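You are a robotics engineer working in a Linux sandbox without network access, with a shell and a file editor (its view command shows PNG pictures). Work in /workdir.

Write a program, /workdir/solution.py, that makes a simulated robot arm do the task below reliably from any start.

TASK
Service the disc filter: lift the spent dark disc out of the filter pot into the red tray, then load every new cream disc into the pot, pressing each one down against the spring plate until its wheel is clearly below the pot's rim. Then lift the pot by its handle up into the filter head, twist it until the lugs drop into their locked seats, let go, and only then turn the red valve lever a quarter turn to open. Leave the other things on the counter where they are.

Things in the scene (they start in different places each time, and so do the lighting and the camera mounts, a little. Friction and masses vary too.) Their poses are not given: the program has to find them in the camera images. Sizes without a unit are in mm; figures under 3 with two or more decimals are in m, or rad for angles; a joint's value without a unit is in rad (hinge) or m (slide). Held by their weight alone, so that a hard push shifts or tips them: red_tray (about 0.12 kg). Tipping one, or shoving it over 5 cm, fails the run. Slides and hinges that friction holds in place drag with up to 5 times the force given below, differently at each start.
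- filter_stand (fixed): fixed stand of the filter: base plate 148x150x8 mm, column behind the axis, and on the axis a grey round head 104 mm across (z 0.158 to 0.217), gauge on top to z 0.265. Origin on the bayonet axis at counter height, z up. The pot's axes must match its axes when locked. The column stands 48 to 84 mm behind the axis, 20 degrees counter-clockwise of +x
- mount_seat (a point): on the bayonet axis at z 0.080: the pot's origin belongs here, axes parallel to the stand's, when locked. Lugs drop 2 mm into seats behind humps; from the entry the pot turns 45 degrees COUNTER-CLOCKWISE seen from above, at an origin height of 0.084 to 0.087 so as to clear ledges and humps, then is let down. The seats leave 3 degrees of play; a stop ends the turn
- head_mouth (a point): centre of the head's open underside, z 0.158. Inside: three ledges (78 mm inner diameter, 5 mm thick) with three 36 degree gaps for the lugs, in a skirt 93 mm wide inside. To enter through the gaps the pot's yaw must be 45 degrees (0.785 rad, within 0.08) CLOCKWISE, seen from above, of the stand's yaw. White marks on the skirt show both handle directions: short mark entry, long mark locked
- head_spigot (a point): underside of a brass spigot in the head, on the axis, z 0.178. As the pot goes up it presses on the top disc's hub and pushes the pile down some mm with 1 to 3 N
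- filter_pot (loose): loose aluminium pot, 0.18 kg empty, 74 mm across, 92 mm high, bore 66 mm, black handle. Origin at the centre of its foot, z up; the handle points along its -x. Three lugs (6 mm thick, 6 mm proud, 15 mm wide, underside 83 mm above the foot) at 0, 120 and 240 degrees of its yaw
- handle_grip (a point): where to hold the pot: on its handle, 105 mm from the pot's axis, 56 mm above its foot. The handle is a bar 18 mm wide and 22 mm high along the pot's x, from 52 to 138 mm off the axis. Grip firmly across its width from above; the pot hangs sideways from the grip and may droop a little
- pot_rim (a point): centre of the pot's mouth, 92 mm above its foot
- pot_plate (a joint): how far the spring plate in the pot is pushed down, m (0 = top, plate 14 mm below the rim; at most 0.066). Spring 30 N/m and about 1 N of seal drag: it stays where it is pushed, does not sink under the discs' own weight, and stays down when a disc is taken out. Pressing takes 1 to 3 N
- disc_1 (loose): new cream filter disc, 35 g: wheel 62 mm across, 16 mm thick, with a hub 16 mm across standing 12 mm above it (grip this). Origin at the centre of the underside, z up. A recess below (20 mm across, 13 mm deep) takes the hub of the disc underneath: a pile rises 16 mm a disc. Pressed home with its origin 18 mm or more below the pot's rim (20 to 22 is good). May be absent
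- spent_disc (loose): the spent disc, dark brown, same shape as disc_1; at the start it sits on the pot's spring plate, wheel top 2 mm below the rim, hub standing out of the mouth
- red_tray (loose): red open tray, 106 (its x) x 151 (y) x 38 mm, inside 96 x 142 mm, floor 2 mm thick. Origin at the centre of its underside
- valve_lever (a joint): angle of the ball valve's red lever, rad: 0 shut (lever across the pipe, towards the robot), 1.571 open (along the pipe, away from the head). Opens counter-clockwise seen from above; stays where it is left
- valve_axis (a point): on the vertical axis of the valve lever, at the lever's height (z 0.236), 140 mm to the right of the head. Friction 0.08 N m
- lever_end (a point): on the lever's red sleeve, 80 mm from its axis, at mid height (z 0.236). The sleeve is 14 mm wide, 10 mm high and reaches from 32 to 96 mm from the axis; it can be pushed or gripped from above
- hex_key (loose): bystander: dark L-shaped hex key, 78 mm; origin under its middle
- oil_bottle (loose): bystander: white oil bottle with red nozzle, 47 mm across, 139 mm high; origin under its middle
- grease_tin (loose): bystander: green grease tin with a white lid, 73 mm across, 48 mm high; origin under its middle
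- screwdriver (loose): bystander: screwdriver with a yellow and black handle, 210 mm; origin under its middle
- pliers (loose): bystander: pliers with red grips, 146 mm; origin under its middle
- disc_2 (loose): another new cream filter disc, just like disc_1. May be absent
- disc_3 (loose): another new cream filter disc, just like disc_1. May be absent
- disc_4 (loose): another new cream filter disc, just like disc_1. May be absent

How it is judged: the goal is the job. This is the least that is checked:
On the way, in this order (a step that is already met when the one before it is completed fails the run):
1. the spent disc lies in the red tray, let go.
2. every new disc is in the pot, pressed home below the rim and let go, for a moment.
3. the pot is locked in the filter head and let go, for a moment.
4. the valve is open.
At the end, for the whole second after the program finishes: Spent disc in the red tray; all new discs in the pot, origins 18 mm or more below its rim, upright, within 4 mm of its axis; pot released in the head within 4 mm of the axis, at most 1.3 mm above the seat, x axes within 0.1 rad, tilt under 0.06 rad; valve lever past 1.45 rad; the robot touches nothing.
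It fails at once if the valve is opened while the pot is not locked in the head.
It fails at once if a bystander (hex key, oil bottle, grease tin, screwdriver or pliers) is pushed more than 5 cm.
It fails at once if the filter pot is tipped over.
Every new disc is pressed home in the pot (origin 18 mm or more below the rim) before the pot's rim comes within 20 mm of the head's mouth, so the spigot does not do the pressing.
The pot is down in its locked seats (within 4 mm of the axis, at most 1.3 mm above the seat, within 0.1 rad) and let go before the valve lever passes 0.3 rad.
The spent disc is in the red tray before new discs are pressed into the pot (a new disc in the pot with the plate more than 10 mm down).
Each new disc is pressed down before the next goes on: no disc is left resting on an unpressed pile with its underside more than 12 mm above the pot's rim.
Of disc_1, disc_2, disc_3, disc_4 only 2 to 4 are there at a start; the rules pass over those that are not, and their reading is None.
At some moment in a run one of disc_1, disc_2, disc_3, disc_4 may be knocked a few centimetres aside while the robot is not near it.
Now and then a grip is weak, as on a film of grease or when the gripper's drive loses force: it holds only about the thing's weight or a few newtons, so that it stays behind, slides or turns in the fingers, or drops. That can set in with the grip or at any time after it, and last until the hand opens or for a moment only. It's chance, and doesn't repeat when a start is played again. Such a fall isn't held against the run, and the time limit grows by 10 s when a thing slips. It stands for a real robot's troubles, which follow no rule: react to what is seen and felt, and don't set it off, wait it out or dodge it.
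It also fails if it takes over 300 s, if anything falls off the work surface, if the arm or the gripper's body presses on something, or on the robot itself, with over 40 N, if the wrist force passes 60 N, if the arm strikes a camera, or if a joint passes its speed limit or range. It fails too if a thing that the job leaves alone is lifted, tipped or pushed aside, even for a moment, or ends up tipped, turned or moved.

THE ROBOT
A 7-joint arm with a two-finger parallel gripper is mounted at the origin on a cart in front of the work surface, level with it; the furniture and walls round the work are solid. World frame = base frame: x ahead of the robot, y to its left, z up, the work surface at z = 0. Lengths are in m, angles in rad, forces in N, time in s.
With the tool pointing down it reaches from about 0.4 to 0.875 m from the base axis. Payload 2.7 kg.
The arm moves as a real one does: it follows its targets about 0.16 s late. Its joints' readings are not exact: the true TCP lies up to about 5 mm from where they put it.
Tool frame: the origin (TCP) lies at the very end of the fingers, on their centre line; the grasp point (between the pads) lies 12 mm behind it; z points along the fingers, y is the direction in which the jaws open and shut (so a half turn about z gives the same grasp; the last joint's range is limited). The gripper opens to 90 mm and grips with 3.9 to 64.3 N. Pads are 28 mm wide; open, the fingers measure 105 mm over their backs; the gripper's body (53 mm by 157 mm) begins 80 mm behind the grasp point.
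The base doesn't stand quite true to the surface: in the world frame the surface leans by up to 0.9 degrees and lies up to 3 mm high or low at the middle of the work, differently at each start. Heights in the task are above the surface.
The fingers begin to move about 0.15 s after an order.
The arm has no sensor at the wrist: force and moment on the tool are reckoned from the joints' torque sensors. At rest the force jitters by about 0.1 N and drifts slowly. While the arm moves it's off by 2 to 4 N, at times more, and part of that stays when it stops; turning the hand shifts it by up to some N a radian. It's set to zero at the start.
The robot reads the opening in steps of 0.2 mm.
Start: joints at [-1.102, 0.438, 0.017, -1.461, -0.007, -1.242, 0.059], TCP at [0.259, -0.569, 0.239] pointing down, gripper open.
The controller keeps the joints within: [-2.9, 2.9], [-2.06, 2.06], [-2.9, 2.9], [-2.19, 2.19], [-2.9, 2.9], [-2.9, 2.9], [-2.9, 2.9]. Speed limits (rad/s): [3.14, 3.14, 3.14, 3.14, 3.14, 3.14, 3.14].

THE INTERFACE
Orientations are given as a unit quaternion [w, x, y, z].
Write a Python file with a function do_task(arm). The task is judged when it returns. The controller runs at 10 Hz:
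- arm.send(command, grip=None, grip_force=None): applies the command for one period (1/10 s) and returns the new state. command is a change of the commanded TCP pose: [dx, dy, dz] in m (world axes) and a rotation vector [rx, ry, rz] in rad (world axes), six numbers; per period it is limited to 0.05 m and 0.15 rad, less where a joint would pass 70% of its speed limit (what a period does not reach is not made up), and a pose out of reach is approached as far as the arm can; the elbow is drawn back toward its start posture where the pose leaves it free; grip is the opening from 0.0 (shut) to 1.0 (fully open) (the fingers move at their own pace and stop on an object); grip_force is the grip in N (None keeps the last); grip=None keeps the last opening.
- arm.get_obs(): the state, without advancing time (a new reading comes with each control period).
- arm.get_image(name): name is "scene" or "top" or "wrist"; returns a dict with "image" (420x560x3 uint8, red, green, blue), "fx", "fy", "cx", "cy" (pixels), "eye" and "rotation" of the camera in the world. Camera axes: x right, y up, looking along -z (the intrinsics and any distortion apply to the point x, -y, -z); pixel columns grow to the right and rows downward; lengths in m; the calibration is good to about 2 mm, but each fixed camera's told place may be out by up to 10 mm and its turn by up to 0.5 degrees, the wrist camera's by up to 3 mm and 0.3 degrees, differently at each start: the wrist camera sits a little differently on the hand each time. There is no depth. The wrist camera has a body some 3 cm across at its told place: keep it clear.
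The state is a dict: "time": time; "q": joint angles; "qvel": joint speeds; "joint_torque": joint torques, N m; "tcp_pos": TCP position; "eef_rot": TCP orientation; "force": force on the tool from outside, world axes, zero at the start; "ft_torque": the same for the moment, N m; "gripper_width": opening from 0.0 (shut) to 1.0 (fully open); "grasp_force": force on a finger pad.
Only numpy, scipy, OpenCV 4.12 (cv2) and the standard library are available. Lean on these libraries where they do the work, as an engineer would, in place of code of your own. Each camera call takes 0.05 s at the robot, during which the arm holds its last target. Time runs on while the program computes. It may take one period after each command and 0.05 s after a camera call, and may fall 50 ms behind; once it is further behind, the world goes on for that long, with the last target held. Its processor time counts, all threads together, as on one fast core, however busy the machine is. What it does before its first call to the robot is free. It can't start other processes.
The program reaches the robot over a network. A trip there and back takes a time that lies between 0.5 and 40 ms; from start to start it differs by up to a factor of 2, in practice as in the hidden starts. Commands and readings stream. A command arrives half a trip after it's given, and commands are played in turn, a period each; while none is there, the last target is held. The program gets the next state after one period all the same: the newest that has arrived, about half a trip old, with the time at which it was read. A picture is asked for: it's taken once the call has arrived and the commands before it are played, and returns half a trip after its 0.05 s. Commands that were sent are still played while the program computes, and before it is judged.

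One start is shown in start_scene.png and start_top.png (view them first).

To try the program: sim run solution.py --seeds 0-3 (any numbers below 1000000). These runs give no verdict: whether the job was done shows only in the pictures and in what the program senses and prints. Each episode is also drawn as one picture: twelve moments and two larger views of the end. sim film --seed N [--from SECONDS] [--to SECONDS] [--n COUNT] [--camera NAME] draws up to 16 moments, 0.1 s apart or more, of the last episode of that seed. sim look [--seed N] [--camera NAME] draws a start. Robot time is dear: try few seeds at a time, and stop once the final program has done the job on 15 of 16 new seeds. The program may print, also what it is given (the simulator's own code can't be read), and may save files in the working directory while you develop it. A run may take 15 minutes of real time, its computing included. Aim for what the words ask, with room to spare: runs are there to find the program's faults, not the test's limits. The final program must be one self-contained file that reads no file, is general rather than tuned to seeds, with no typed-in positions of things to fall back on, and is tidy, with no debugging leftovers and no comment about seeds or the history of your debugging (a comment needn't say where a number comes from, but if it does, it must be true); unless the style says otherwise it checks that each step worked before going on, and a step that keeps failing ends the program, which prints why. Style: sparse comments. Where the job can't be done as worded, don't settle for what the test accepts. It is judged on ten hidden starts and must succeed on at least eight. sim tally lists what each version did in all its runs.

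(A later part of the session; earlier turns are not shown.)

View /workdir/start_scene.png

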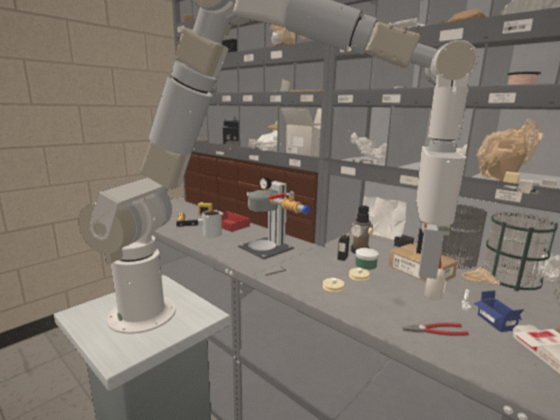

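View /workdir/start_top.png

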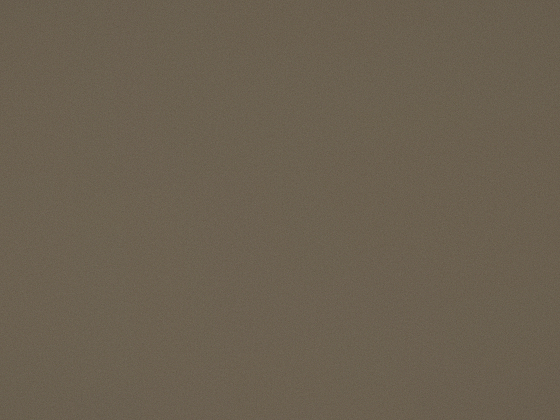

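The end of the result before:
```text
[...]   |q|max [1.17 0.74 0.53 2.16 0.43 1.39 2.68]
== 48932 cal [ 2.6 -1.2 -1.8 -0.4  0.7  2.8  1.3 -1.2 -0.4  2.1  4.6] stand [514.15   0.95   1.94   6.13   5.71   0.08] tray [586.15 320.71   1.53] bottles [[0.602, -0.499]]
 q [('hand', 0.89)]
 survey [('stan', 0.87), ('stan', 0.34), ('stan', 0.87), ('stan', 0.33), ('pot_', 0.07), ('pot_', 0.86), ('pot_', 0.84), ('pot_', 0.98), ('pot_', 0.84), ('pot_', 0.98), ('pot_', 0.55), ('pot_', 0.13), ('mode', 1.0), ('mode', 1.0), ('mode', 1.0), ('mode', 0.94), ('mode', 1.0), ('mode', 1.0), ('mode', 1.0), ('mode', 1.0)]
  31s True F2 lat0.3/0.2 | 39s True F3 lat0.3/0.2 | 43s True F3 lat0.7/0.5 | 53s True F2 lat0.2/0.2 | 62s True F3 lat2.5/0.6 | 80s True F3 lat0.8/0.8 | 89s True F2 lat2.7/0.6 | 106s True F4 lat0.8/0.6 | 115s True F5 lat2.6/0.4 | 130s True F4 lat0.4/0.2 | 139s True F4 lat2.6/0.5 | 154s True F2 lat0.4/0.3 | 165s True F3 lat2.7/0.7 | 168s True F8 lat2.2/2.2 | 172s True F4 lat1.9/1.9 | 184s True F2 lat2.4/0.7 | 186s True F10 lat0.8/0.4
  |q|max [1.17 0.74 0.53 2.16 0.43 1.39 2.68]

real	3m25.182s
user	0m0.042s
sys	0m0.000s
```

```bash
cd /workdir; sed -i "s/key=int(arm.get_image('scene')\['fx'\]\*1000)%100000/key=int(abs(_L['ims'][0][0]['eye']).sum()*1e8)%100000/" dev/rec.py; mv dev/log_48932.pkl dev/log_10.pkl; python3 - <<'E'
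import sys;sys.path[:0]=['/workdir/dev','/workdir']
from an import *
L=load(10)
for f in L['fits'][:22]: print(f[0],f[1],f[2],show(f[3]),show(f[4]),round(f[5],2))
F=np.array([s[2]['force'] for s in L['steps']]);d=norm(F[3:]-F[:-3],axis=1)
for i in np.where(d>8)[0]: steps(L,i+3,i+4)
q=np.array([s[2]['q'] for s in L['steps']])
for j in (3,6):
    i=abs(q[:,j]).argmax();print(j,q[i],reach_margin(L['steps'][i][1]));steps(L,i,i+1)
a=L['feels'][0][0];steps(L,a+10,a+30)
vs=views(L)
mont([overlay(v,None,None,s=1) for v in vs[1:17]],n=4)
E
```

View /workdir/m.png

```text
6 stand_model [1, 2, 3, 4, 5] [511.86   3.11   0.     0.     0.     0.08] [510.01   3.8    2.18   5.87   9.8    0.08] 0.87
6 stand_model [1, 2, 3, 4, 5] [ 406.86 -286.3     0.      0.      0.     -3.06] [ 412.47 -289.34    2.13   -8.65  -23.69   -3.05] 0.34
6 stand_model [1, 2, 3, 4, 5] [511.64   2.14   0.     0.     0.     0.09] [510.04   3.77   2.17   5.76   9.7    0.08] 0.87
6 stand_model [1, 2, 3, 4, 5] [ 408.84 -288.06    0.      0.      0.     -3.05] [ 412.54 -289.27    2.4    -8.96  -18.19   -3.05] 0.33
6 pot_model [1, 2, 3, 4, 5] [ 655.72 -591.96    0.      0.      0.      0.57] [ 665.46 -601.52    3.05    1.07    0.48    0.46] 0.07
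6 pot_model [1, 2, 3, 4, 5] [ 494.91 -695.02    0.      0.      0.     -2.57] [ 529.15 -730.86   -7.65   -9.37    0.66   -2.19] 0.86
6 pot_model [1, 2, 3, 4, 5] [291.47 482.2    0.     0.     0.     2.43] [295.38 479.9    2.     2.11  -6.67   2.43] 0.84
6 pot_model [1, 2, 3, 4, 5] [436.33 357.72   0.     0.     0.    -0.71] [439.28 354.65   3.52   1.56   2.32  -0.72] 0.98
6 pot_model [1, 2, 3, 4, 5] [294.24 480.93   0.     0.     0.     2.43] [295.39 479.89   1.97   2.06  -7.02   2.43] 0.84
6 pot_model [1, 2, 3, 4, 5] [438.83 356.13   0.     0.     0.    -0.71] [439.29 354.65   3.52   1.58   2.28  -0.72] 0.98
6 pot_model [1, 2, 3, 4, 5] [292.67 595.52   0.     0.     0.     3.14] [296.31 595.02  -6.39   0.19   1.34   3.14] 0.55
6 pot_model [1, 2, 3, 4, 5] [483.67 595.4    0.     0.     0.    -0.  ] [482.91 598.59 -17.63  -4.85 -19.15  -0.01] 0.13
6 model [1] [ 444.62 -254.16    0.42    0.      0.      0.  ] [ 444.21 -254.31    0.21    7.78   12.53    0.  ] 1.0
6 model [1] [ 545.12 -278.16    0.42    0.      0.      0.  ] [ 545.28 -278.91   -0.85    5.5    13.      0.  ] 1.0
6 model [1] [ 539.12 -386.16    0.42    0.      0.      0.  ] [ 539.   -385.5    -1.48    5.11   12.55    0.  ] 1.0
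6 model [1] [ 419.12 -365.16    0.42    0.      0.      0.  ] [ 419.92 -364.79    0.58   11.87    9.83    0.  ] 0.94
6 model [2] [ 539.64 -385.31    1.54    0.      0.      0.  ] [ 539.6  -385.55   -0.66    4.88   11.39    0.  ] 1.0
6 model [2] [ 421.14 -365.81    1.54    0.      0.      0.  ] [ 420.68 -364.9     1.26    4.96   15.69    0.  ] 1.0
6 model [2] [ 545.64 -280.31    1.54    0.      0.      0.  ] [ 545.97 -279.26   -0.57    3.83   11.17    0.  ] 1.0
6 model [2] [ 445.14 -256.31    1.54    0.      0.      0.  ] [ 445.02 -254.71    1.47    4.29   17.33    0.  ] 1.0
12 stand_model [6, 7, 8, 3] [510.01   3.8    2.18   5.87   9.8    0.08] [514.15   0.95   1.94   6.13   5.71   0.08] 1.0
12 pot_model [9, 10, 11, 4, 5] [439.28 354.65   3.52   1.56   2.32  -0.72] [441.25 354.51   4.32   8.82   9.24  -0.72] 0.98
82.0 [ 549.1 -283.3   18.1] [-1.1  0.3 -1.6  0.5  2.9  0.2] [-5.6  4.1 23.4] [1.25 1.24 0.19] 14.9 30 [-0.9  0.6 -1.2]
82.1 [ 549.1 -283.3   18.5] [-0.8  0.  -2.   0.1  3.   0.4] [-4.5  3.2 20.8] [1.02 0.83 0.19] 14.9 30 [-0.9  0.6 -1.2]
82.2 [ 549.1 -283.3   20.2] [-0.8  0.  -3.7  0.2  3.2  0.4] [-3.9  2.5 18.2] [0.8  0.66 0.17] 14.9 30 [-0.9  0.6 -1.2]
82.3 [ 549.1 -283.3   24. ] [-0.8  0.  -7.4  0.2  3.4  0.4] [-1.4  0.4 10.1] [0.4  0.2  0.16] 14.9 30 [-0.9  0.6 -1.2]
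82.4 [ 549.1 -283.3   29.7] [ -1.    0.2 -13.    0.4   3.5   0.2] [-0.2 -0.7 -0.3] [0.09 0.06 0.13] 14.9 30 [-0.9  0.6 -1.2]
82.5 [ 549.1 -283.3   36.8] [ -1.5   0.4 -16.7   0.7   3.8   0.1] [-1.6  0.3  0. ] [-0.01 -0.03 -0.03] 14.9 30 [-0.9  0.6 -1.2]
82.6 [ 549.1 -283.3   44.3] [ -2.6   0.9 -17.4   1.5   4.8  -0.2] [-0.7 -1.6  0.8] [0.16 0.11 0.28] 14.9 30 [-0.9  0.6 -1.2]
108.0 [ 468.5 -377.5   37.1] [ -1.    0.6 -19.4   4.7   7.4  -0. ] [-0.1 -1.7 -0.4] [ 0.13 -0.01  0.03] 15.2 30 [-0.1  0.4 -3. ]
108.1 [ 468.5 -377.5   44.6] [ -2.5   2.  -21.2   7.4  10.   -0.4] [ 0.7 -1.8 -1.8] [ 0.45 -0.    0.2 ] 15.2 30 [-0.1  0.4 -3. ]
131.8 [ 542.1 -390.1   19.8] [ 0.  -0.1 -2.7  0.5  1.3 -0.2] [-2.2 -2.2  9. ] [0.99 0.4  0.14] 14.9 30 [-0.2  0.4 -0.9]
132.1 [ 542.1 -390.1   36.4] [ -1.    0.7 -17.3   2.8   4.2  -0.2] [-0.3 -3.9 -0.9] [ 0.44 -0.05  0.08] 14.9 30 [-0.2  0.4 -0.9]
132.2 [ 542.1 -390.1   43.9] [ -2.4   1.6 -18.7   4.3   6.5  -0.2] [ 1.4 -1.7  0.2] [0.05 0.16 0.32] 14.9 30 [-0.2  0.4 -0.9]
186.3 [ 453.4 -157.6  228.3] [ -1.3   7.2  -0.5   1.2  -0.4 -86.3] [ 6.8 -5.7  2.3] [-0.73 -1.38 -0.6 ] 14.0 30 [-0.1  0.7 -0.6]
189.7 [ 531.6 -214.8  227.5] [-0.8  0.1 -0.6  7.9  7.2 -6.5] [ 0.7  2.3 -6.2] [ 0.96  0.32 -0.54] 14.0 30 [ 1.2 -1.1  0.9]
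190.3 [ 531.6 -214.8  227.5] [ 3.  -1.9  2.6 -1.   3.9  4.8] [ 2.5 -1.1  1. ] [0.02 0.08 0.1 ] 23.1 0 [ 1.3 -1.1  0.9]
190.4 [ 531.6 -214.8  227.5] [ 3.1 -2.1  3.1 -0.2  2.6  2.5] [ 2.1 -0.9  0.3] [0.06 0.13 0.08] 33.5 0 [ 1.3 -1.1  0.9]
3 [ 0.3293  0.1726 -0.1685 -2.1606 -0.0137 -0.7381  0.4499] -0.0004973479476725329
172.7 [414.6  28.2 123.7] [-0.4 -1.5  0.4  0.2 -2.1 -0. ] [ 0.1 -1.3 -2.1] [0.39 0.26 0.36] 17.8 64 [-0.7  0.4 -1.2]
6 [-0.3616  0.5709 -0.1951 -1.5227  0.1139 -1.0559 -2.6819] 0.22955410083743705
72.6 [ 539.4 -327.8  116.3] [ 0.5 -1.9 24.3 -7.9 -3.1 -2.4] [ 4.  -0.6 -1. ] [0.08 0.54 0.05] 40.0 0 [-0.2  0.4 -1.2]
32.0 [441.5 353.4  94.2] [-0.  -0.   1.  -0.7  1.  -0.6] [ 2.2 -2.2  0.2] [0.19 0.24 0.48] 34.0 0 [-0.2  0.4 -1.2]
32.1 [441.5 353.4  94.2] [-0.   0.   0.2 -0.6  1.  -0.6] [ 2.1 -2.2  0.2] [0.28 0.26 0.49] 34.0 0 [-0.2  0.4 -1.2]
32.2 [441.5 353.4  94.2] [ 0.   0.1 -0.1 -0.4  1.  -0.8] [ 2.1 -2.5  0.2] [0.29 0.25 0.49] 34.0 0 [-0.2  0.4 -1.2]
32.3 [441.5 353.4  94.2] [ 0.   0.1 -0.2 -0.2  0.9 -0.9] [ 2.  -2.8  0.2] [0.32 0.21 0.48] 34.0 0 [-0.2  0.4 -1.2]
32.4 [441.5 353.4  94.2] [ 0.1  0.1 -0.2 -0.5  0.5 -0.4] [ 1.6 -2.3  0.5] [0.37 0.21 0.42] 33.5 0 [-0.2  0.4 -1.2]
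32.5 [441.5 353.4  94.2] [ 0.   0.3 -0.2 -0.3  0.7 -0.2] [ 1.1 -2.  -0.2] [0.46 0.17 0.3 ] 24.8 0 [-0.2  0.4 -1.2]
32.6 [441.5 353.4  94.2] [ 0.1  0.2 -0.2 -0.3  0.8 -0.4] [ 0.9 -2.3  0.2] [0.37 0.11 0.26] 15.2 30 [-0.2  0.4 -1.2]
32.7 [441.5 353.4  94.2] [ 0.2  0.1 -0.2 -0.3  0.8 -0.7] [ 0.7 -2.2  0.3] [0.31 0.09 0.22] 14.9 30 [-0.2  0.4 -1.2]
32.8 [441.5 353.4  94.6] [ 0.2  0.  -0.6 -0.3  0.8 -1.3] [ 0.5 -2.2  0. ] [0.28 0.07 0.19] 15.9 2 [-0.2  0.4 -1.2]
32.9 [441.5 353.4  96.3] [ 0.5 -0.3 -2.3 -1.   0.2 -0.9] [ 0.6 -2.5  0.6] [0.16 0.1  0.2 ] 15.9 2 [-0.2  0.4 -1.2]
33.0 [441.5 353.4 100.1] [ 0.4  0.  -6.1 -0.7  0.4 -0.6] [ 0.  -2.7  1.2] [0.08 0.01 0.08] 15.9 2 [-0.2  0.4 -1.2]
33.1 [441.5 353.4 105.9] [ -0.2   0.1 -11.9  -1.3   1.7  -0.3] [ 0.5 -2.6  0.8] [0.27 0.   0.15] 15.9 2 [-0.2  0.4 -1.2]
33.2 [441.5 353.4 113. ] [ -2.6  -2.  -17.5  -6.6   8.1  -0.6] [-0.7 -3.1 -0.7] [ 0.41 -0.09  0.  ] 15.9 2 [-0.2  0.4 -1.2]
33.3 [441.5 353.4 120.5] [ -3.1  -2.7 -18.8  -7.8   8.6  -0.1] [-1.1 -2.6 -0.4] [ 0.22 -0.1  -0.08] 15.7 2 [-0.2  0.4 -1.2]
33.4 [441.5 353.4 127.6] [ -1.6  -1.3 -16.6  -4.4   4.9  -0.1] [-1.8 -1.7  0.8] [ 0.09 -0.15 -0.22] 3.9 0 [-0.2  0.4 -1.2]
33.5 [441.5 353.4 127.6] [-0.6 -0.4 -7.7 -1.8  2.3 -0.1] [ 0.5 -3.2 -0.3] [0.47 0.   0.19] 0.5 0 [-0.2  0.4 -1.2]
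33.6 [441.5 353.4 127.6] [ 0.1  0.2 -2.   0.1  0.2 -0.2] [ 1.3 -2.8 -1. ] [0.54 0.07 0.33] 1.0 0 [-0.2  0.4 -1.2]
33.7 [441.5 353.4 127.6] [ 0.   0.1 -0.6 -0.1  0.3 -0.3] [ 2.6 -2.7 -1.2] [0.53 0.22 0.58] 9.6 0 [-0.2  0.4 -1.2]
33.8 [441.5 353.4 127.6] [-0.2 -0.1 -0.5 -0.8  0.9 -0.4] [ 2.7 -3.  -1.2] [0.53 0.22 0.58] 21.5 0 [-0.2  0.4 -1.2]
33.9 [441.5 353.4 127.6] [-0.  -0.2 -0.4 -0.9  0.9 -0.8] [ 2.7 -3.3 -0.7] [0.47 0.23 0.58] 33.5 0 [-0.2  0.4 -1.2]
```

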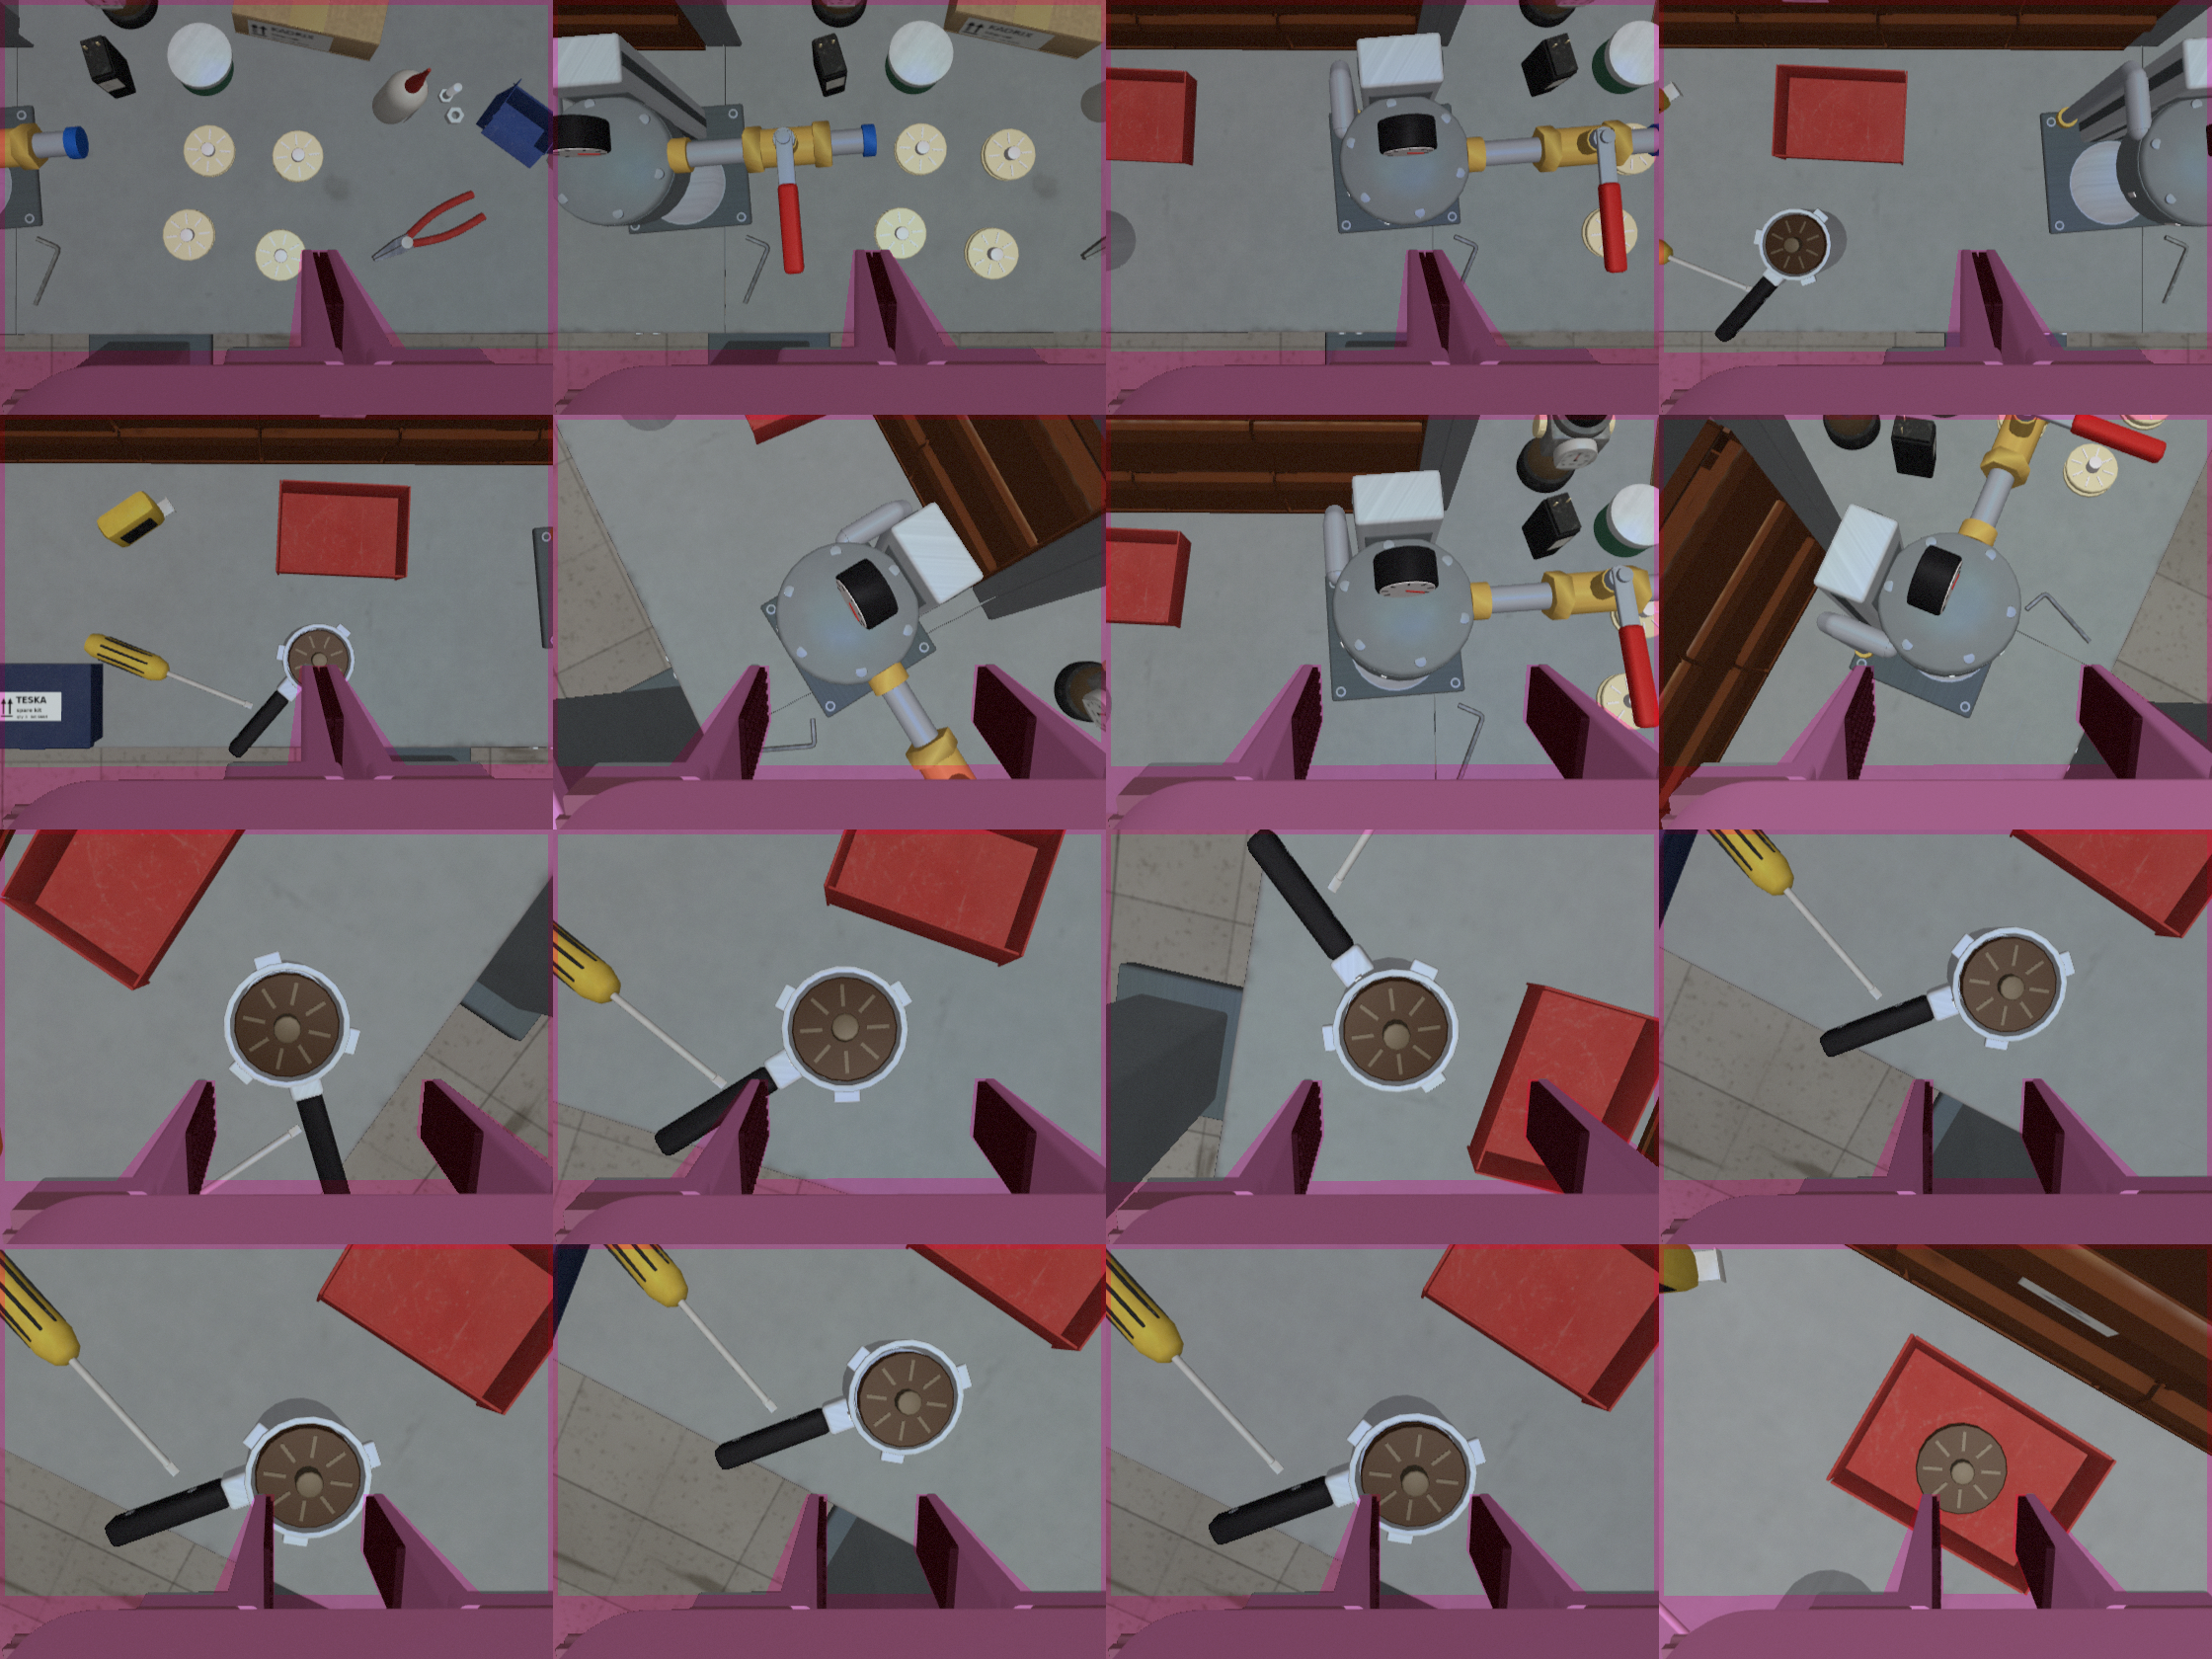

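```bash
cd /workdir; python3 - <<'E'
import sys;sys.path[:0]=['/workdir/dev','/workdir']
from an import *
L=load(10)
for i in (5,9):
    a,b,_,_=L['feels'][i];steps(L,a-6,b+10);print()
for s in L['steps'][L['feels'][5][0]-6:L['feels'][5][1]+10:3]: print(s[2]['q'])
for f in L['fits'][22:]: 
    if f[1]=='model': print(f[0],f[1],f[2],show(f[4]),round(f[5],2))
for i in (12,13,14):
    a,b,_,k=L['feels'][i];print(i,[ (1e3*(apply(s[1],k['focus'])-apply(s[0],k['focus']))).round(1).tolist() for s in L['steps'][a:b:2]])
E
```

```text
79.7 [ 549.1 -283.3   34.6] [ 0.2 -0.1  0.4 -2.1 -0.2 -0.5] [-1.2 -0.3 -0.6] [ 0.02 -0.26  0.04] 34.0 0 [0.3 0.2 0.3]
79.8 [ 549.1 -283.3   34.6] [ 0.4 -0.2  1.  -2.2 -1.2 -0.4] [-0.8 -0.4 -0.4] [ 0.02 -0.19  0.06] 34.0 0 [0.3 0.2 0.3]
79.9 [ 549.1 -283.3   34.6] [ 0.5 -0.1  1.1 -2.2 -1.3 -0.4] [-0.9 -0.4 -0.8] [ 0.04 -0.22  0.07] 34.0 0 [0.3 0.2 0.3]
80.0 [ 549.1 -283.3   34.6] [ 0.5 -0.1  1.1 -2.1 -1.3 -0.3] [-0.8 -0.2 -0.8] [ 0.02 -0.24  0.05] 34.0 0 [ 0.1  0.3 -0.1]
80.1 [ 549.1 -283.3   34.6] [ 0.4 -0.1  1.  -1.9 -1.2 -0.2] [-0.8 -0.1 -0.5] [-0.   -0.19  0.01] 34.0 0 [-0.   0.3 -0.5]
80.2 [ 549.1 -283.3   34.6] [ 0.3 -0.1  0.7 -1.3 -0.8 -0.1] [-0.8 -0.3 -0.5] [ 0.03 -0.17  0.07] 34.0 0 [-0.2  0.4 -0.9]
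80.3 [ 549.1 -283.3   34.3] [ 0.1 -0.   0.6 -0.6 -0.3 -0.1] [-1.1 -0.2 -0.6] [ 0.03 -0.21  0.07] 34.0 0 [-0.2  0.4 -0.9]
80.4 [ 549.1 -283.3   33.3] [ 0.  -0.   1.3 -0.2 -0.1 -0.1] [-0.8 -0.3 -0.5] [ 0.03 -0.17  0.07] 34.0 0 [-0.2  0.4 -0.9]
80.5 [ 549.1 -283.3   31.5] [ 0.  -0.1  2.5 -0.2 -0.1 -0. ] [-0.7 -0.7  0.2] [ 0.06 -0.06  0.11] 34.0 0 [-0.2  0.4 -0.9]
80.6 [ 549.1 -283.3   29.4] [ 0.  -0.1  3.4 -0.2 -0.2  0. ] [-0.8 -0.2  0. ] [ 0.02 -0.09  0.04] 34.0 0 [-0.2  0.4 -0.9]
80.7 [ 549.1 -283.3   27.4] [ 0.  -0.   3.8 -0.2 -0.2  0. ] [-0.2  0.7  0.8] [-0.06  0.1  -0.11] 34.0 0 [-0.2  0.4 -0.9]
80.8 [ 549.1 -283.3   25.3] [ 0.1 -0.   4.2 -0.3 -0.7  0. ] [0.3 0.1 1.1] [-0.    0.23 -0.01] 34.0 0 [-0.2  0.4 -0.9]
80.9 [ 549.1 -283.3   23.2] [ 0.3 -0.1  4.6 -0.5 -1.4  0. ] [ 0.6 -0.6  1.6] [0.07 0.35 0.1 ] 34.0 0 [-0.2  0.4 -0.9]
81.0 [ 549.1 -283.3   21.2] [ 0.5 -0.1  5.2 -0.8 -2.2  0. ] [ 0.1 -0.7  1.8] [0.08 0.29 0.13] 34.0 0 [-0.3  0.4 -0.9]
81.1 [ 549.1 -283.3   19.4] [ 0.6 -0.2  5.5 -1.1 -3.1  0. ] [ 0.  -0.8  0.3] [0.08 0.02 0.13] 34.0 0 [-0.4  0.4 -0.9]
81.2 [ 549.1 -283.3   18.4] [ 0.8 -0.2  5.1 -1.3 -3.9  0. ] [ 1.4 -1.   0.6] [0.1  0.24 0.17] 34.0 0 [-0.5  0.5 -0.9]
81.3 [ 549.1 -283.3   18.1] [ 0.7 -0.2  4.1 -1.4 -4.2  0. ] [ 2.  -0.5  0.7] [0.06 0.31 0.07] 34.0 0 [-0.7  0.5 -0.9]
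81.4 [ 549.1 -283.3   18.1] [ 0.5 -0.2  2.9 -1.3 -3.7  0. ] [ 1.6 -0.5  0.4] [0.05 0.23 0.06] 34.0 0 [-0.8  0.6 -0.9]
81.5 [ 549.1 -283.3   18.1] [ 0.1 -0.   1.8 -0.9 -2.6  0. ] [ 0.9 -0.7  0.8] [0.07 0.26 0.1 ] 34.0 0 [-0.9  0.6 -1. ]
81.6 [ 549.1 -283.3   18.1] [-0.3  0.1  0.8 -0.5 -1.3  0. ] [ 0.8 -1.2  0.7] [0.14 0.18 0.22] 34.0 0 [-0.9  0.6 -1.2]
81.7 [ 549.1 -283.3   18.1] [-0.7  0.2 -0.1 -0.1 -0.1  0. ] [ 1.  -0.4  0.5] [0.05 0.2  0.05] 33.5 0 [-0.9  0.6 -1.2]
81.8 [ 549.1 -283.3   18.1] [-1.   0.3 -0.9  0.2  1.   0. ] [-0.4 -1.3  0.6] [0.13 0.08 0.22] 24.8 0 [-0.9  0.6 -1.2]
81.9 [ 549.1 -283.3   18.1] [-1.2  0.4 -1.5  0.5  2.   0.1] [-1.3 -0.2  6.2] [0.4  0.17 0.26] 14.9 30 [-0.9  0.6 -1.2]
82.0 [ 549.1 -283.3   18.1] [-1.1  0.3 -1.6  0.5  2.9  0.2] [-5.6  4.1 23.4] [1.25 1.24 0.19] 14.9 30 [-0.9  0.6 -1.2]
82.1 [ 549.1 -283.3   18.5] [-0.8  0.  -2.   0.1  3.   0.4] [-4.5  3.2 20.8] [1.02 0.83 0.19] 14.9 30 [-0.9  0.6 -1.2]
82.2 [ 549.1 -283.3   20.2] [-0.8  0.  -3.7  0.2  3.2  0.4] [-3.9  2.5 18.2] [0.8  0.66 0.17] 14.9 30 [-0.9  0.6 -1.2]
82.3 [ 549.1 -283.3   24. ] [-0.8  0.  -7.4  0.2  3.4  0.4] [-1.4  0.4 10.1] [0.4  0.2  0.16] 14.9 30 [-0.9  0.6 -1.2]
82.4 [ 549.1 -283.3   29.7] [ -1.    0.2 -13.    0.4   3.5   0.2] [-0.2 -0.7 -0.3] [0.09 0.06 0.13] 14.9 30 [-0.9  0.6 -1.2]
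82.5 [ 549.1 -283.3   36.8] [ -1.5   0.4 -16.7   0.7   3.8   0.1] [-1.6  0.3  0. ] [-0.01 -0.03 -0.03] 14.9 30 [-0.9  0.6 -1.2]

129.3 [ 542.1 -390.1   38. ] [ 1.2 -1.2 18.6 -3.  -4.8 -0.3] [ 0.4 -3.4  1. ] [0.2  0.07 0.21] 34.0 0 [-0.3  0.3 -1. ]
129.4 [ 542.1 -390.1   34.9] [ 0.3 -0.4 11.4 -1.1 -1.9 -0.3] [ 0.  -1.5  1.3] [-0.14  0.07  0.06] 34.0 0 [-0.3  0.3 -1. ]
129.5 [ 542.1 -390.1   34.1] [-0.2  0.   4.8  0.2  0.1 -0.3] [ 0.6 -1.2  0.2] [0.02 0.08 0.16] 34.0 0 [-0.3  0.3 -1. ]
129.6 [ 542.1 -390.1   34.1] [-0.3  0.   1.3  0.4  0.7 -0.3] [ 0.5 -1.5  0.1] [0.09 0.06 0.13] 34.0 0 [-0.3  0.3 -1. ]
129.7 [ 542.1 -390.1   34.1] [-0.2 -0.1  0.3  0.2  0.3 -0.3] [ 1.  -1.8  0.6] [0.09 0.11 0.24] 34.0 0 [-0.3  0.3 -1. ]
129.8 [ 542.1 -390.1   34.1] [-0.1 -0.2 -0.1  0.1  0.3 -0.3] [ 0.9 -1.9  0.9] [0.06 0.1  0.21] 34.0 0 [-0.3  0.3 -1. ]
129.9 [ 542.1 -390.1   33.8] [-0.2 -0.1 -0.2  0.3  0.6 -0.3] [ 0.9 -1.5  0.8] [0.02 0.12 0.23] 34.0 0 [-0.3  0.3 -1. ]
130.0 [ 542.1 -390.1   32.8] [-0.2 -0.   0.5  0.6  1.  -0.2] [ 0.3 -1.9  0.3] [0.17 0.05 0.14] 34.0 0 [-0.3  0.3 -1. ]
130.1 [ 542.1 -390.1   31. ] [-0.2 -0.   1.8  0.5  0.8 -0.2] [ 0.8 -1.4  0.7] [0.05 0.11 0.2 ] 34.0 0 [-0.2  0.4 -0.9]
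130.2 [ 542.1 -390.1   29. ] [-0.  -0.1  3.4  0.   0.1 -0.2] [ 0.6 -1.8  1.2] [-0.02  0.11  0.19] 34.0 0 [-0.2  0.4 -0.8]
130.3 [ 542.1 -390.1   26.9] [ 0.3 -0.3  4.6 -0.7 -1.  -0.2] [ 0.9 -2.1  0.5] [0.15 0.11 0.24] 34.0 0 [-0.2  0.4 -0.8]
130.4 [ 542.1 -390.1   24.9] [ 0.2 -0.2  4.6 -0.5 -0.7 -0.2] [ 1.  -1.7 -0.7] [0.32 0.05 0.22] 34.0 0 [-0.2  0.4 -0.8]
130.5 [ 542.1 -390.1   22.8] [ 0.1 -0.1  4.2 -0.1 -0.2 -0.3] [ 0.2 -2.1  0.2] [0.21 0.02 0.11] 34.0 0 [-0.3  0.5 -0.8]
130.6 [ 542.1 -390.1   20.7] [-0.   0.   4.   0.1  0.1 -0.3] [ 0.9 -2.5 -0.6] [0.33 0.08 0.27] 34.0 0 [-0.3  0.5 -0.8]
130.7 [ 542.1 -390.1   19. ] [-0.1  0.1  3.6  0.1  0.3 -0.3] [ 2.  -4.2 -0.8] [0.54 0.17 0.5 ] 34.0 0 [-0.3  0.5 -0.8]
130.8 [ 542.1 -390.1   17.9] [-0.1  0.1  2.6  0.2  0.4 -0.3] [ 0.6 -5.  -0.9] [0.63 0.03 0.3 ] 34.0 0 [-0.3  0.5 -0.8]
130.9 [ 542.1 -390.1   17.6] [-0.2  0.1  1.3  0.3  0.5 -0.3] [ 0.  -4.3 -0.6] [ 0.54 -0.03  0.17] 34.0 0 [-0.2  0.5 -0.8]
131.0 [ 542.1 -390.1   17.6] [-0.2  0.1  0.4  0.3  0.5 -0.3] [-0.5 -4.5 -0.6] [ 0.56 -0.07  0.11] 34.0 0 [-0.2  0.4 -0.8]
131.1 [ 542.1 -390.1   17.6] [-0.1  0.1  0.1  0.2  0.4 -0.3] [-0.2 -4.1 -0.8] [ 0.59 -0.07  0.12] 34.0 0 [-0.2  0.4 -0.9]
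131.2 [ 542.1 -390.1   17.6] [-0.   0.  -0.   0.2  0.4 -0.2] [-0.6 -4.4 -1.2] [ 0.64 -0.11  0.05] 34.0 0 [-0.2  0.4 -0.9]
131.3 [ 542.1 -390.1   17.6] [-0.1  0.  -0.2  0.4  0.6 -0.2] [-0.6 -4.2 -0.7] [ 0.53 -0.08  0.06] 33.5 0 [-0.2  0.4 -0.9]
131.4 [ 542.1 -390.1   17.6] [-0.1  0.1 -0.4  0.5  0.8 -0.2] [-0.8 -4.  -0.5] [ 0.52 -0.1   0.02] 24.8 0 [-0.2  0.4 -0.9]
131.5 [ 542.1 -390.1   17.6] [-0.1  0.1 -0.5  0.6  1.  -0.2] [-0.6 -4.5  0.6] [ 0.63 -0.04  0.1 ] 14.9 30 [-0.2  0.4 -0.9]
131.6 [ 542.1 -390.1   17.6] [-0.1  0.  -0.6  0.6  1.1 -0.2] [-1.5 -3.4  4.3] [0.78 0.15 0.09] 14.9 30 [-0.2  0.4 -0.9]
131.7 [ 542.1 -390.1   18. ] [-0.  -0.  -1.   0.5  1.2 -0.2] [-2.  -2.9  7.3] [0.91 0.29 0.1 ] 14.9 30 [-0.2  0.4 -0.9]
131.8 [ 542.1 -390.1   19.8] [ 0.  -0.1 -2.7  0.5  1.3 -0.2] [-2.2 -2.2  9. ] [0.99 0.4  0.14] 14.9 30 [-0.2  0.4 -0.9]
131.9 [ 542.1 -390.1   23.5] [ 0.1 -0.2 -6.5  0.4  1.3 -0.2] [-2.6 -1.4 11. ] [1.04 0.47 0.1 ] 14.9 30 [-0.2  0.4 -0.9]
132.0 [ 542.1 -390.1   29.3] [  0.2  -0.3 -12.2   0.2   1.   -0.2] [-0.5 -3.8  0.3] [0.46 0.02 0.11] 14.9 30 [-0.2  0.4 -0.9]
132.1 [ 542.1 -390.1   36.4] [ -1.    0.7 -17.3   2.8   4.2  -0.2] [-0.3 -3.9 -0.9] [ 0.44 -0.05  0.08] 14.9 30 [-0.2  0.4 -0.9]

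[-0.2091  0.7136 -0.319  -1.6061  0.2705 -0.868   0.2665]
[-0.2288  0.7027 -0.2878 -1.6128  0.2425 -0.8625  0.2873]
[-0.248   0.6956 -0.2587 -1.6188  0.2181 -0.8583  0.305 ]
[-0.2652  0.6912 -0.2324 -1.6252  0.1965 -0.8511  0.3211]
[-0.2812  0.6911 -0.2079 -1.6331  0.1782 -0.8376  0.3351]
[-0.2957  0.6911 -0.1859 -1.6407  0.1619 -0.8238  0.3476]
[-0.3081  0.6911 -0.1673 -1.647   0.1465 -0.816   0.3594]
[-0.3188  0.6911 -0.1511 -1.6514  0.132  -0.8131  0.3705]
[-0.3279  0.6902 -0.1375 -1.6524  0.1186 -0.813   0.3807]
[-0.3367  0.6867 -0.1243 -1.6555  0.1066 -0.8125  0.3904]
19 model [17, 18] [ 448.   -258.16    0.83    4.03   11.58    0.  ] 1.0
20 model [19] [392.66 291.29 125.58 -88.59  90.48   0.9 ] 0.98
20 model [19] [392.65 291.27 125.49 -88.35  90.15   0.9 ] 0.98
24 model [22, 23] [ 549.05 -283.33   -0.41    4.81    9.43   -0.  ] 1.0
25 model [24] [391.45 291.8  127.79   0.34  17.82   0.9 ] 1.0
25 model [24] [391.45 291.78 127.7    0.61  17.47   0.9 ] 1.0
29 model [27, 28] [ 468.47 -377.52   -0.1     4.55   11.18   -0.  ] 1.0
30 model [29] [391.88 291.02 126.89   8.16  18.43   0.9 ] 1.0
30 model [29] [391.87 290.99 126.79   8.3   18.2    0.9 ] 1.0
34 model [32, 33] [ 542.14 -390.08   -0.86    5.68   11.58    0.  ] 1.0
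35 model [34] [391.68 291.09 127.53   3.09  17.47   0.9 ] 0.98
35 model [34] [391.67 291.07 127.45   3.35  17.21   0.9 ] 0.98
12 [[-0.0, 0.3, 0.4], [0.1, 0.3, -1.4], [0.5, 0.3, -2.8], [-1.7, -0.5, -3.7], [-2.0, -0.7, -3.8], [0.2, 0.1, -2.9], [0.9, 0.4, -2.7], [0.9, 0.3, -2.7], [0.5, 0.2, -2.6], [0.2, 0.1, -2.6], [0.1, 0.0, -2.6], [-0.0, 0.0, -2.6], [-0.2, 0.1, -2.8], [-0.2, 0.1, -1.9], [-0.1, 0.0, -0.2]]
13 [[0.4, -0.0, 0.5], [1.5, 0.4, 1.4], [1.4, 0.3, 1.6], [-0.5, -0.2, -0.1], [-1.0, -0.3, -0.8], [-0.8, -0.2, -0.9], [-0.5, -0.1, -0.6], [-0.2, -0.0, -0.3], [-0.1, 0.0, -0.1], [0.0, -0.0, 0.0], [0.1, -0.2, 0.2], [0.3, -0.4, 0.3], [0.5, -0.6, 0.5], [0.4, -0.5, 0.4], [0.2, 0.4, 0.1], [0.1, 1.7, -0.1], [0.1, 2.2, -0.3], [-0.1, 1.8, -0.4]]
14 [[-0.5, 0.9, -0.4], [-0.7, -0.9, 0.7], [-0.1, -1.5, 2.5], [0.4, -1.7, 4.1], [0.3, -1.9, 2.7], [-0.5, -1.5, 0.6], [-0.2, -1.0, 0.4]]
```

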